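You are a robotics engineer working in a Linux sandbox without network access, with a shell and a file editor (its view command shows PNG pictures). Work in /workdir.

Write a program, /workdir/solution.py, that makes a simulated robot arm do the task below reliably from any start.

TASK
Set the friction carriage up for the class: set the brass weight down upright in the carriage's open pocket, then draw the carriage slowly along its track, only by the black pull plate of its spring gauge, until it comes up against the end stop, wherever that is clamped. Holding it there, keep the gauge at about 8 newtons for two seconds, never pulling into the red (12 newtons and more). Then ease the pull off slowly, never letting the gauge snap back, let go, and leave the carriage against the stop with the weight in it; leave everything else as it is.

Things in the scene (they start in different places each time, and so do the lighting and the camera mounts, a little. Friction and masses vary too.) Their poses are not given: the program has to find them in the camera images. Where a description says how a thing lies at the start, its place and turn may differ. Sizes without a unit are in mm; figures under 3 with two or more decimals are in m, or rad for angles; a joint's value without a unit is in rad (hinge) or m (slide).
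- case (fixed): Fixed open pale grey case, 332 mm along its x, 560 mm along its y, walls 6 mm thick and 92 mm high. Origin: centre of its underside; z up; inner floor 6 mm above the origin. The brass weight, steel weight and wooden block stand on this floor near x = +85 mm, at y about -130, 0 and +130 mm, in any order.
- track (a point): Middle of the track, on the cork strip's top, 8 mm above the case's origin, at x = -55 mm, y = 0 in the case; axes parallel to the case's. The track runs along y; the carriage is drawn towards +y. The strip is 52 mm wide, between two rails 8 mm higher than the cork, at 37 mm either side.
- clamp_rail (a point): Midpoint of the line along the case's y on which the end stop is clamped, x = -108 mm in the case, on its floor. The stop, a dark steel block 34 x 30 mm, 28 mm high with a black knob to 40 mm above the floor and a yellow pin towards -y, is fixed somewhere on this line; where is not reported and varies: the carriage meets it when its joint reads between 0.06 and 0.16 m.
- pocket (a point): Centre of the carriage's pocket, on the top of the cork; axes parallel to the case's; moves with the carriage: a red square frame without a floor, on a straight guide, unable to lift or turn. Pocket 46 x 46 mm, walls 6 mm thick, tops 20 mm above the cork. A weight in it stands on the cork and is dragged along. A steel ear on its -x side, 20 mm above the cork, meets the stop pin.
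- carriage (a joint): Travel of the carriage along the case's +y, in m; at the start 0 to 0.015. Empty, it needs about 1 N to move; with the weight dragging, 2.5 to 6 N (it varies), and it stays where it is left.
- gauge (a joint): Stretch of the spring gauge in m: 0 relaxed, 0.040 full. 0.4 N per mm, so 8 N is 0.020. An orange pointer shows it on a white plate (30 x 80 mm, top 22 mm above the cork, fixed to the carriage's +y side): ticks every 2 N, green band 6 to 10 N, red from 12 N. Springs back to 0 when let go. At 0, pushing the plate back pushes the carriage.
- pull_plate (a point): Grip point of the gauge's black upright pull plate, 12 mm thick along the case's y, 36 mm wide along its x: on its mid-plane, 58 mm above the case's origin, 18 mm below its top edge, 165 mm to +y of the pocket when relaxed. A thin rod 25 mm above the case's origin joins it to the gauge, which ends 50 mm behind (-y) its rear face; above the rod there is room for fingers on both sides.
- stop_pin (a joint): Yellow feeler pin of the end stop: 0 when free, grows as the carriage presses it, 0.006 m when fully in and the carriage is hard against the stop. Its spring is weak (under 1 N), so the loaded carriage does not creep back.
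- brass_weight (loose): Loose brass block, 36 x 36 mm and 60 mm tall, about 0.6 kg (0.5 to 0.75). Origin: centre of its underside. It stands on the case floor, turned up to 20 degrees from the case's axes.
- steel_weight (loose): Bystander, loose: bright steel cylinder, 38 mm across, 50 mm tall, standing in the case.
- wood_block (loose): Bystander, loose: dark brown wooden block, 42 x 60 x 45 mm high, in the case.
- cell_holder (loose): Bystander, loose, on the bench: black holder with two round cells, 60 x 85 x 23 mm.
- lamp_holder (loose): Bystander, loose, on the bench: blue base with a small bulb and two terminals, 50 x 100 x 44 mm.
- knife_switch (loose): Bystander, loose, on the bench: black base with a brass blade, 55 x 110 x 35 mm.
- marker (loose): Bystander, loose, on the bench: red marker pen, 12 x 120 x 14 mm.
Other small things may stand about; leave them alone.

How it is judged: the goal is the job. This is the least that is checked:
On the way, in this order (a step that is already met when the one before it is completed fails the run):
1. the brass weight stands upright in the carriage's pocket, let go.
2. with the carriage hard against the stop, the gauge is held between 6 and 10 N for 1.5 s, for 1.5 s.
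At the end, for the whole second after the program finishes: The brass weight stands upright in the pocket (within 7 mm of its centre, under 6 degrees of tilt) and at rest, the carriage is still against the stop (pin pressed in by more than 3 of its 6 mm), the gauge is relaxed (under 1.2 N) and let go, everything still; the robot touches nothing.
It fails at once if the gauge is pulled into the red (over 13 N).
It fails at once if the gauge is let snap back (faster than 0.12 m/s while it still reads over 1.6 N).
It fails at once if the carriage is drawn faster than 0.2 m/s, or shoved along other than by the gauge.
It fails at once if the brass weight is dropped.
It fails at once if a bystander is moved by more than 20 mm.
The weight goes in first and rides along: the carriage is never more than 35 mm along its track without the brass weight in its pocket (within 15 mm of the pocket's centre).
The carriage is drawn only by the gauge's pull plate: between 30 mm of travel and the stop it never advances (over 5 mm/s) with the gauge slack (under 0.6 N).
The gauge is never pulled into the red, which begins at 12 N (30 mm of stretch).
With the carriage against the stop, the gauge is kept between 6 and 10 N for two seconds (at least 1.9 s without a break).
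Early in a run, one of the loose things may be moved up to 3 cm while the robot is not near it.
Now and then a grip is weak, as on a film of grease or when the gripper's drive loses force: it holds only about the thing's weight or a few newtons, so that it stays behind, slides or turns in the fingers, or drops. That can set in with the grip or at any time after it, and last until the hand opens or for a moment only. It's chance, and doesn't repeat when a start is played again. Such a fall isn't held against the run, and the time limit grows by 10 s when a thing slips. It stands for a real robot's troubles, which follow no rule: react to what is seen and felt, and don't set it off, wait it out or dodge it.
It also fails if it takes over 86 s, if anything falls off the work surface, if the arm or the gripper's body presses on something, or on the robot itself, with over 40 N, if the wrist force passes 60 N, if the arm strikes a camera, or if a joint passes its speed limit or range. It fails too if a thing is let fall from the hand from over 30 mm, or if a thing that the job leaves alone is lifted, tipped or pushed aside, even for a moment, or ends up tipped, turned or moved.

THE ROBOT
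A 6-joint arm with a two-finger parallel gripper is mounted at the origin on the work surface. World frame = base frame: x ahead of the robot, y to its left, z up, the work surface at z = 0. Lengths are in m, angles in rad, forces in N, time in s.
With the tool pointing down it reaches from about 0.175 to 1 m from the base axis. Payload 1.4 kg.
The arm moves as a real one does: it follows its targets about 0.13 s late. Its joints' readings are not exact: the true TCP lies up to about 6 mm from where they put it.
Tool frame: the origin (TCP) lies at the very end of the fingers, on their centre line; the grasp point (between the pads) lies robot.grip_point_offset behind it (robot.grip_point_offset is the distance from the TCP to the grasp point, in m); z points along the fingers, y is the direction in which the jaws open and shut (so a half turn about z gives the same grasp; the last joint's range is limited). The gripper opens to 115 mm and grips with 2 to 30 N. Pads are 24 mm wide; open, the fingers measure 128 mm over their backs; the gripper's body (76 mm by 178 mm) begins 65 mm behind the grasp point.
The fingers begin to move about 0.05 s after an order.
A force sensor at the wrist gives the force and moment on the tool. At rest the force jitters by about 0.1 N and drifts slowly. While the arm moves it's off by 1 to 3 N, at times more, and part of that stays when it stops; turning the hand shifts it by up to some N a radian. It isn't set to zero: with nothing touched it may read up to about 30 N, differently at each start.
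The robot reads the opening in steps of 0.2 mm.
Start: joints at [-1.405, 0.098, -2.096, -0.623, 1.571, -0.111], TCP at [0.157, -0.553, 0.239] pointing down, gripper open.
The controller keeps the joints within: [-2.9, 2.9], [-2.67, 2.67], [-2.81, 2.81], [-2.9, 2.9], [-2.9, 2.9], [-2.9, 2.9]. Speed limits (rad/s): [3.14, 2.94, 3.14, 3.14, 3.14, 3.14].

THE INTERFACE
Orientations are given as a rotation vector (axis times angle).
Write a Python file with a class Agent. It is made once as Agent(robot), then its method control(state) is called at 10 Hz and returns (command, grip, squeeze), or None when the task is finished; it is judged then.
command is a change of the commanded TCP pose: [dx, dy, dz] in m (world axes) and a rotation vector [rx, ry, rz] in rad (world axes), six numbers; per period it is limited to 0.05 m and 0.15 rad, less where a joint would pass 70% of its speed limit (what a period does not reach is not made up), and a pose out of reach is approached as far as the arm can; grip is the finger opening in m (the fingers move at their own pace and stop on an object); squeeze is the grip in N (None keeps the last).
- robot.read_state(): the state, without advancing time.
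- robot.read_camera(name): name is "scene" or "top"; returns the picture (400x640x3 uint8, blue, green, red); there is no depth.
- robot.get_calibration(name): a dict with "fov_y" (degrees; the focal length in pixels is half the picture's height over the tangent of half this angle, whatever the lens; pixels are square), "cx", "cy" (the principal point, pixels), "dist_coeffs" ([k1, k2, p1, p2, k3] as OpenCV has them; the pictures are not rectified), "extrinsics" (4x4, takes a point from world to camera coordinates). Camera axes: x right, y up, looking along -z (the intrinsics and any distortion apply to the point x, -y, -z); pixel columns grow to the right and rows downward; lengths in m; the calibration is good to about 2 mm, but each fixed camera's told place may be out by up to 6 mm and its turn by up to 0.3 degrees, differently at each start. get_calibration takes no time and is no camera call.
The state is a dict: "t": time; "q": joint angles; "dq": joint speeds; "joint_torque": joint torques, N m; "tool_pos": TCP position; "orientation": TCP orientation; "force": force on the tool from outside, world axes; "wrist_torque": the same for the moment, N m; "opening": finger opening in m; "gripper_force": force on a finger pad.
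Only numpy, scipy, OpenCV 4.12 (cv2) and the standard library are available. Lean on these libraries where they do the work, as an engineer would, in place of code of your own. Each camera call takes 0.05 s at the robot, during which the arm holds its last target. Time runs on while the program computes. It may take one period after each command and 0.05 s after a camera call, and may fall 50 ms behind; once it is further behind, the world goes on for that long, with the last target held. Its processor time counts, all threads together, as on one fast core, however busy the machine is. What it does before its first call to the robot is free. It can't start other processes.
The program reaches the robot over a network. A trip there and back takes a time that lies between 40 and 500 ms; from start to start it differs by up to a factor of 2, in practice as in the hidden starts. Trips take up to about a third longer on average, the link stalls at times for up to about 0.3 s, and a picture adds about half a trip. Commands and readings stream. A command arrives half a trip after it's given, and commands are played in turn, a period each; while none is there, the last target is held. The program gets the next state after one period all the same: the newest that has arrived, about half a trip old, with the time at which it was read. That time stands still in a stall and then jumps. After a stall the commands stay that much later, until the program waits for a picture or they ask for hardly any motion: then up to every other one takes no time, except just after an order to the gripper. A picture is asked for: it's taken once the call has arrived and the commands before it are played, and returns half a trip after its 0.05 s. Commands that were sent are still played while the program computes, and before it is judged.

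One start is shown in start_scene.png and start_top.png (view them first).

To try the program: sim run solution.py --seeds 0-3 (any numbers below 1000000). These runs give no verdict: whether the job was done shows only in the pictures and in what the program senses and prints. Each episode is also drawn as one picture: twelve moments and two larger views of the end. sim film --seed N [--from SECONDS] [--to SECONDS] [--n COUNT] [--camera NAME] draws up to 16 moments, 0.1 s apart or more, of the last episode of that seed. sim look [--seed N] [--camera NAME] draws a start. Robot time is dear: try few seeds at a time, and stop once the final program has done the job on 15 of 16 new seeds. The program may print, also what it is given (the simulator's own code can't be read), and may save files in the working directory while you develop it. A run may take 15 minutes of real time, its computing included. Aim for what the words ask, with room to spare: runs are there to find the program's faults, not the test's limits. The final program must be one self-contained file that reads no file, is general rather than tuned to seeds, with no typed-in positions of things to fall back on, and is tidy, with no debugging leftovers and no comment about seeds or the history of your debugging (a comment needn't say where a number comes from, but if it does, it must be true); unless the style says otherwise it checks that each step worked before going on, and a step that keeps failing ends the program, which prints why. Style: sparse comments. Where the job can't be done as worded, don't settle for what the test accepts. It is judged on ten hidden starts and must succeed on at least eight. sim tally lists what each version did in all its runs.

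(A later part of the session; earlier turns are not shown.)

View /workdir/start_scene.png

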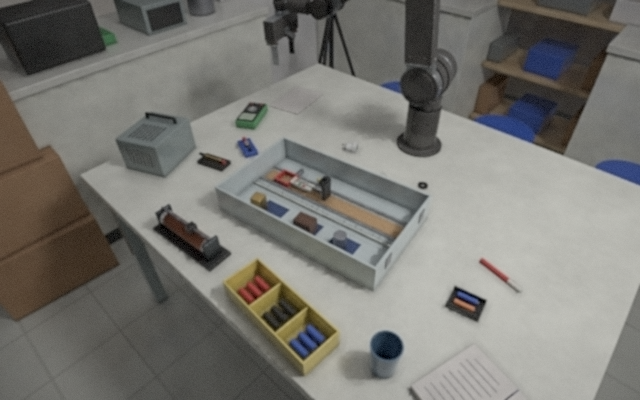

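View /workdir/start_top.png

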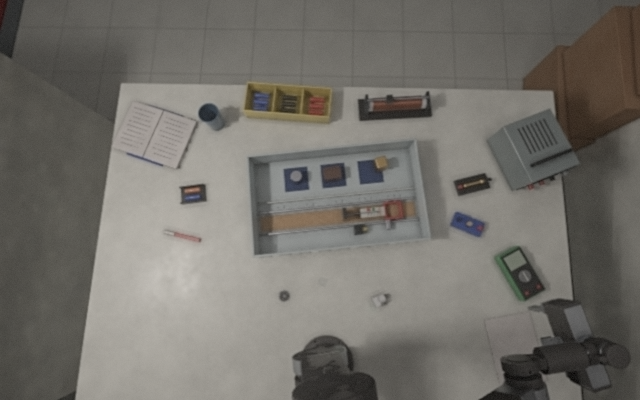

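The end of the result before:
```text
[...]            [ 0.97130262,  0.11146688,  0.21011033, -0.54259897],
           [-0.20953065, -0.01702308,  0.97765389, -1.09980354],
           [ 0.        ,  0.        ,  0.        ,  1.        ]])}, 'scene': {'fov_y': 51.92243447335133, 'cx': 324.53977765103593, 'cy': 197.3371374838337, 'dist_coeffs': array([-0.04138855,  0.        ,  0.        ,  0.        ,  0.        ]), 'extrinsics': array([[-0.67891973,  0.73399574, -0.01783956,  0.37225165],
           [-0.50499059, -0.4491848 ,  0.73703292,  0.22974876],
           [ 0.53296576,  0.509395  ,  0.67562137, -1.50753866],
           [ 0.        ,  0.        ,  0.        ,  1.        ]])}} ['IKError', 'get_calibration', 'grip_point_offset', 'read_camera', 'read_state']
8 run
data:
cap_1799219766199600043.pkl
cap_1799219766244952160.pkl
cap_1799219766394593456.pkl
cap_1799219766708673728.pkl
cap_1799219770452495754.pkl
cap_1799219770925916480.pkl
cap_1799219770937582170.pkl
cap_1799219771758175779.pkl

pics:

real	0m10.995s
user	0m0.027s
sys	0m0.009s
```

```bash
cd /workdir; cat > /tmp/v.py <<'E'
import pickle,glob,cv2,numpy as np
D=[pickle.load(open(f,'rb')) for f in sorted(glob.glob('data/cap*.pkl'))]
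for n,(y0,y1,x0,x1) in dict(top=(100,300,200,480),scene=(110,310,180,460)).items():
    T=[cv2.resize(np.mean(d['im'][n],0).astype('uint8')[y0:y1,x0:x1],None,fx=2.4,fy=2.4,interpolation=cv2.INTER_CUBIC) for d in D]
    T.append(T[0]*0)
    cv2.imwrite(f'/tmp/{n}.png',np.vstack([np.hstack(T[i:i+3]) for i in (0,3,6)]))
for d in D:
    print(d['st']['force'],[np.linalg.inv(d['cal'][n]['extrinsics'])[:3,3].round(3) for n in('top','scene')], np.std(d['im']['top'][0].astype(float)-d['im']['top'][1]))
E
python3 /tmp/v.py
```

View /tmp/top.png

View /tmp/scene.png

```text
[-0.22197226 -1.87444027 -7.77652033] [array([0.316, 0.025, 1.211]), array([1.197, 0.621, 0.881])] 2.5195920423298825
[ 0.7299663  -5.32002232 -2.32683785] [array([0.305, 0.008, 1.206]), array([1.181, 0.594, 0.856])] 2.1536846350163503
[ 2.93766424  5.38549644 -9.00407634] [array([ 0.322, -0.003,  1.184]), array([1.178, 0.615, 0.895])] 2.223468266212179
[2.59849457 0.11756102 0.49269711] [array([0.329, 0.008, 1.212]), array([1.196, 0.606, 0.882])] 2.2589551793410743
[-2.70357973  7.24948907  0.78544697] [array([ 0.342, -0.006,  1.199]), array([1.18 , 0.609, 0.887])] 2.324164872957114
[ 1.12393102 -6.29496236 -1.27007001] [array([0.315, 0.02 , 1.197]), array([1.184, 0.603, 0.881])] 2.553836218703025
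[-6.61224001 -0.66948236 -1.93316823] [array([ 0.306, -0.005,  1.209]), array([1.194, 0.631, 0.882])] 2.2116243587457443
[ 1.53990062 -5.07591211  0.53105416] [array([ 0.302, -0.002,  1.19 ]), array([1.172, 0.598, 0.856])] 2.165654303497181
```

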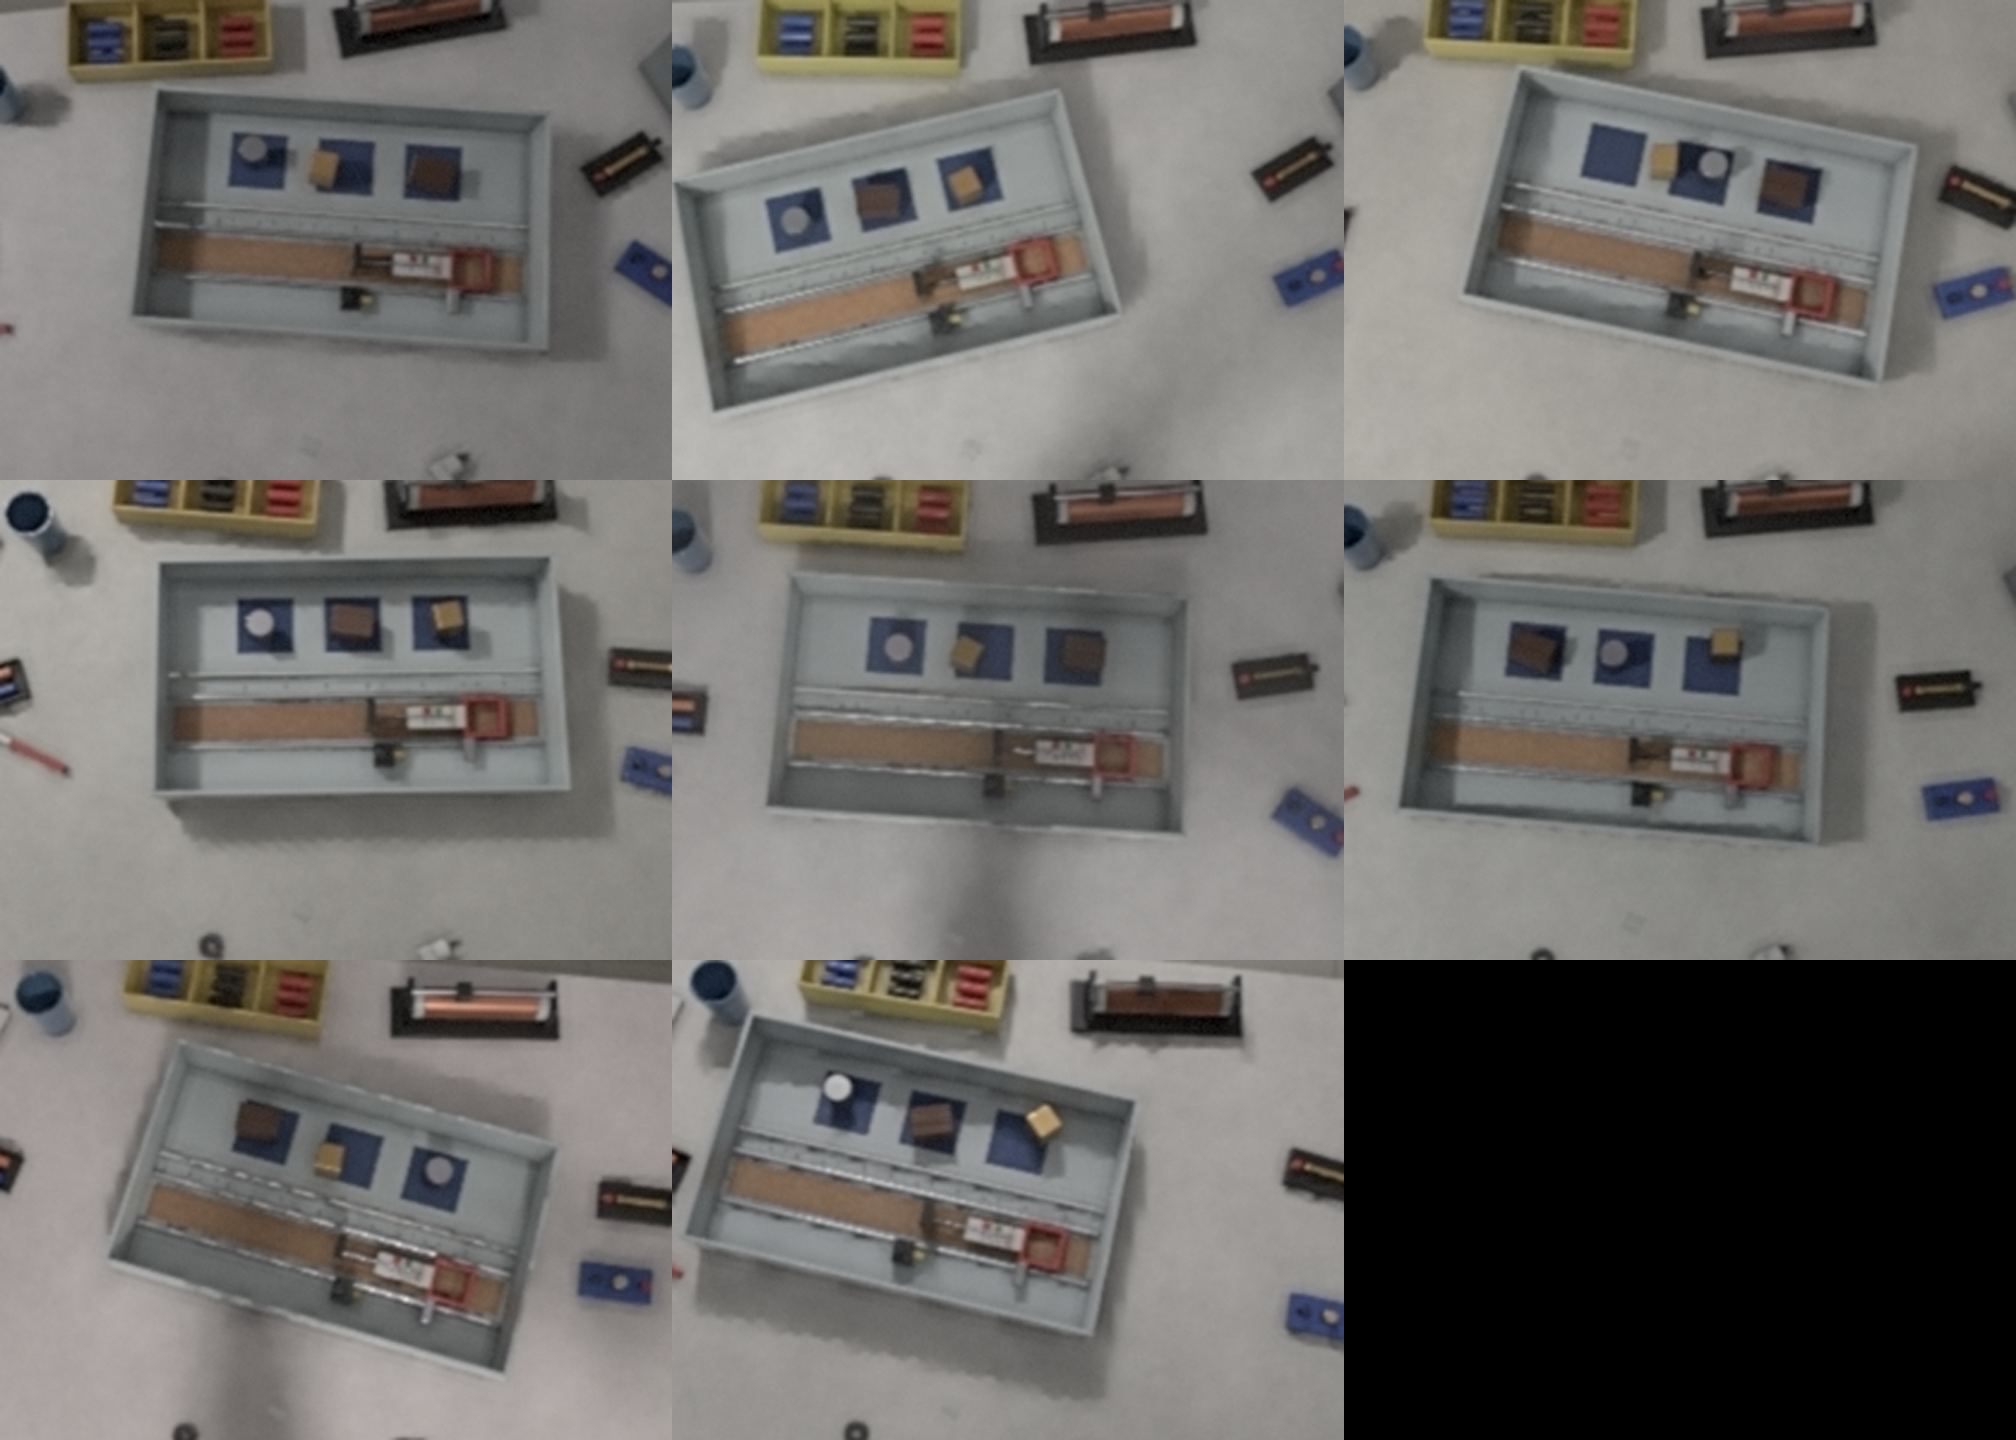

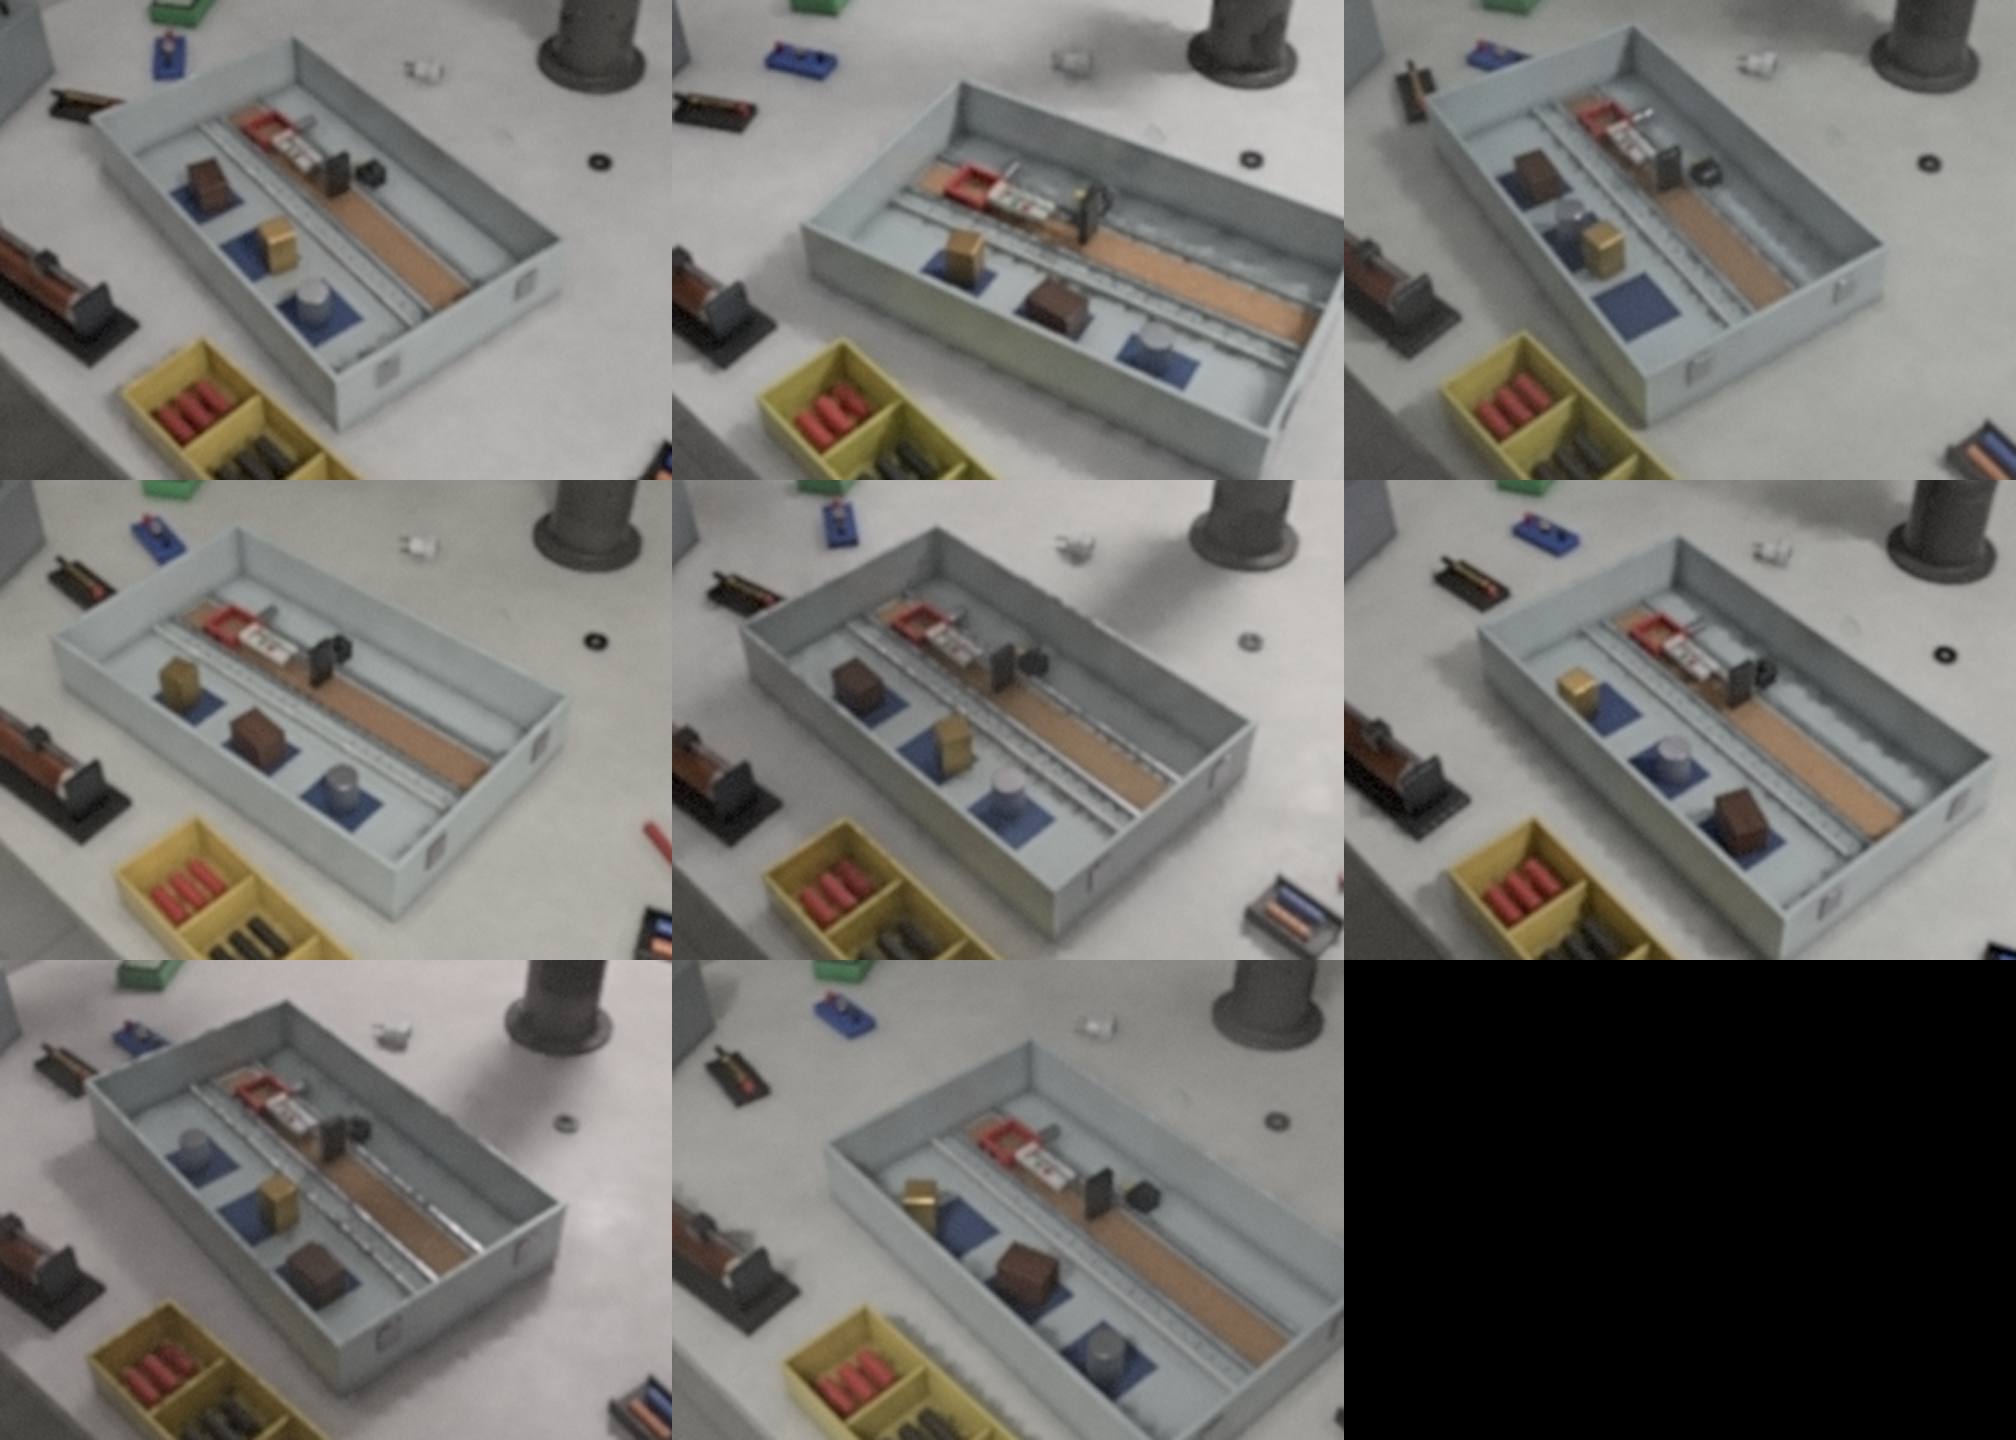

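```bash
cd /workdir; cat > /tmp/base.py <<'E'
import pickle,glob,cv2,numpy as np,time
from scipy.spatial.transform import Rotation as Rot
D=[pickle.load(open(f,'rb')) for f in sorted(glob.glob('/workdir/data/cap*.pkl'))]
def proj(cal,P):
    E=cal['extrinsics'];c=P@E[:3,:3].T+E[:3,3]
    x=c[...,0]/-c[...,2];y=c[...,1]/c[...,2]
    f=200/np.tan(np.radians(cal['fov_y'])/2);k=1+cal['dist_coeffs'][0]*(x*x+y*y)
    return np.stack([cal['cx']+f*x*k,cal['cy']+f*y*k],-1)
def ortho(cal,im,pose,z,xs,ys):
    X,Y=np.meshgrid(xs,ys,indexing='ij');c,s=np.cos(pose[2]),np.sin(pose[2])
    P=np.stack([pose[0]+c*X-s*Y,pose[1]+s*X+c*Y,X*0+z],-1)
    return cv2.remap(im,proj(cal,P).astype('f4'),None,cv2.INTER_CUBIC)
def warm(im):
    im=im.astype('f4');return (im[...,2]-im[...,0])/(im.sum(-1)+30)*3
E
cat > /tmp/v.py <<'E'
import sys;sys.path.insert(0,'/tmp')
from base import *
from scipy.optimize import least_squares,minimize
from scipy.special import ndtr
xs=np.arange(-.19,.19,.002);ys=np.arange(-.3,.3,.002);X,Y=np.meshgrid(xs,ys,indexing='ij')
def box(X,Y,x,y,a,b,s=.003): return ndtr((a-abs(X-x))/s)*ndtr((b-abs(Y-y))/s)
def tmpl(X,Y): return box(X,Y,-.055,0,.026,.26)-sum(box(X,Y,.085,y,.038,.038) for y in(-.13,0,.13))
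out={}
for n in('top','scene'):
  acc=[];acc2=[]
  for i,d in enumerate(D):
    im=np.mean(d['im'][n],0).astype('f4');w=np.clip(warm(im),-.4,.4)
    if n=='top':
        gx=np.arange(0,1.1,.006);gy=np.arange(-.7,.7,.006);O=ortho(d['cal'][n],w,(0,0,0),.007,gx,gy);best=(-9,)
        g=np.arange(-50,51)*.006;A,B=np.meshgrid(g,g,indexing='ij')
        for a in np.radians(np.arange(-30,30,2)):
            c,s=np.cos(a),np.sin(a);r=cv2.matchTemplate(O,tmpl(c*A+s*B,-s*A+c*B).astype('f4'),cv2.TM_CCORR)
            k=np.unravel_index(r.argmax(),r.shape);best=max(best,(r.max(),gx[k[0]+50],gy[k[1]+50],a))
        p0=best[1:]
    else:p0=out['top',i]
    T=tmpl(X,Y)
    p=minimize(lambda p:-(np.clip(ortho(d['cal'][n],w,p,.007,xs,ys),-.4,.4)*T*((X<0)|(ortho(d['cal'][n],w,p,.007,xs,ys)<0))).sum(),p0,method='Nelder-Mead',options=dict(initial_simplex=np.array(p0)+np.r_[np.zeros((1,3)),np.diag([.005,.005,.02])],xatol=1e-4,fatol=1)).x
    out[n,i]=p;print(n,i,p.round(4))
    acc.append(ortho(d['cal'][n],im,p,.007,np.arange(.2,-.2,-.0004),np.arange(.32,-.32,-.0004)))
  m=np.clip(np.median(acc,0)*1.4,0,255).astype('u1')
  cv2.imwrite(f'/tmp/{n}.png',m)
pickle.dump(out,open('/tmp/poses.pkl','wb'))
E
python3 /tmp/v.py
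```

View /tmp/top.png

View /tmp/scene.png

```text
top 0 [ 0.5677 -0.0646 -0.1777]
top 1 [0.5257 0.1228 0.1995]
top 2 [ 0.5595 -0.0674 -0.2193]
top 3 [ 0.5835 -0.0511  0.0333]
top 4 [ 0.5641 -0.0154 -0.0514]
top 5 [ 0.5419  0.0382 -0.1015]
top 6 [ 0.5334 -0.0352 -0.1861]
top 7 [ 0.5643  0.1039 -0.1207]
scene 0 [ 0.5631 -0.0533 -0.1738]
scene 1 [0.5338 0.1187 0.2009]
scene 2 [ 0.5461 -0.0718 -0.2123]
scene 3 [ 0.5846 -0.0459  0.0412]
scene 4 [ 0.5685 -0.0142 -0.0489]
scene 5 [ 0.5416  0.0373 -0.0933]
scene 6 [ 0.5322 -0.0361 -0.18  ]
scene 7 [ 0.5598  0.1103 -0.1195]
```

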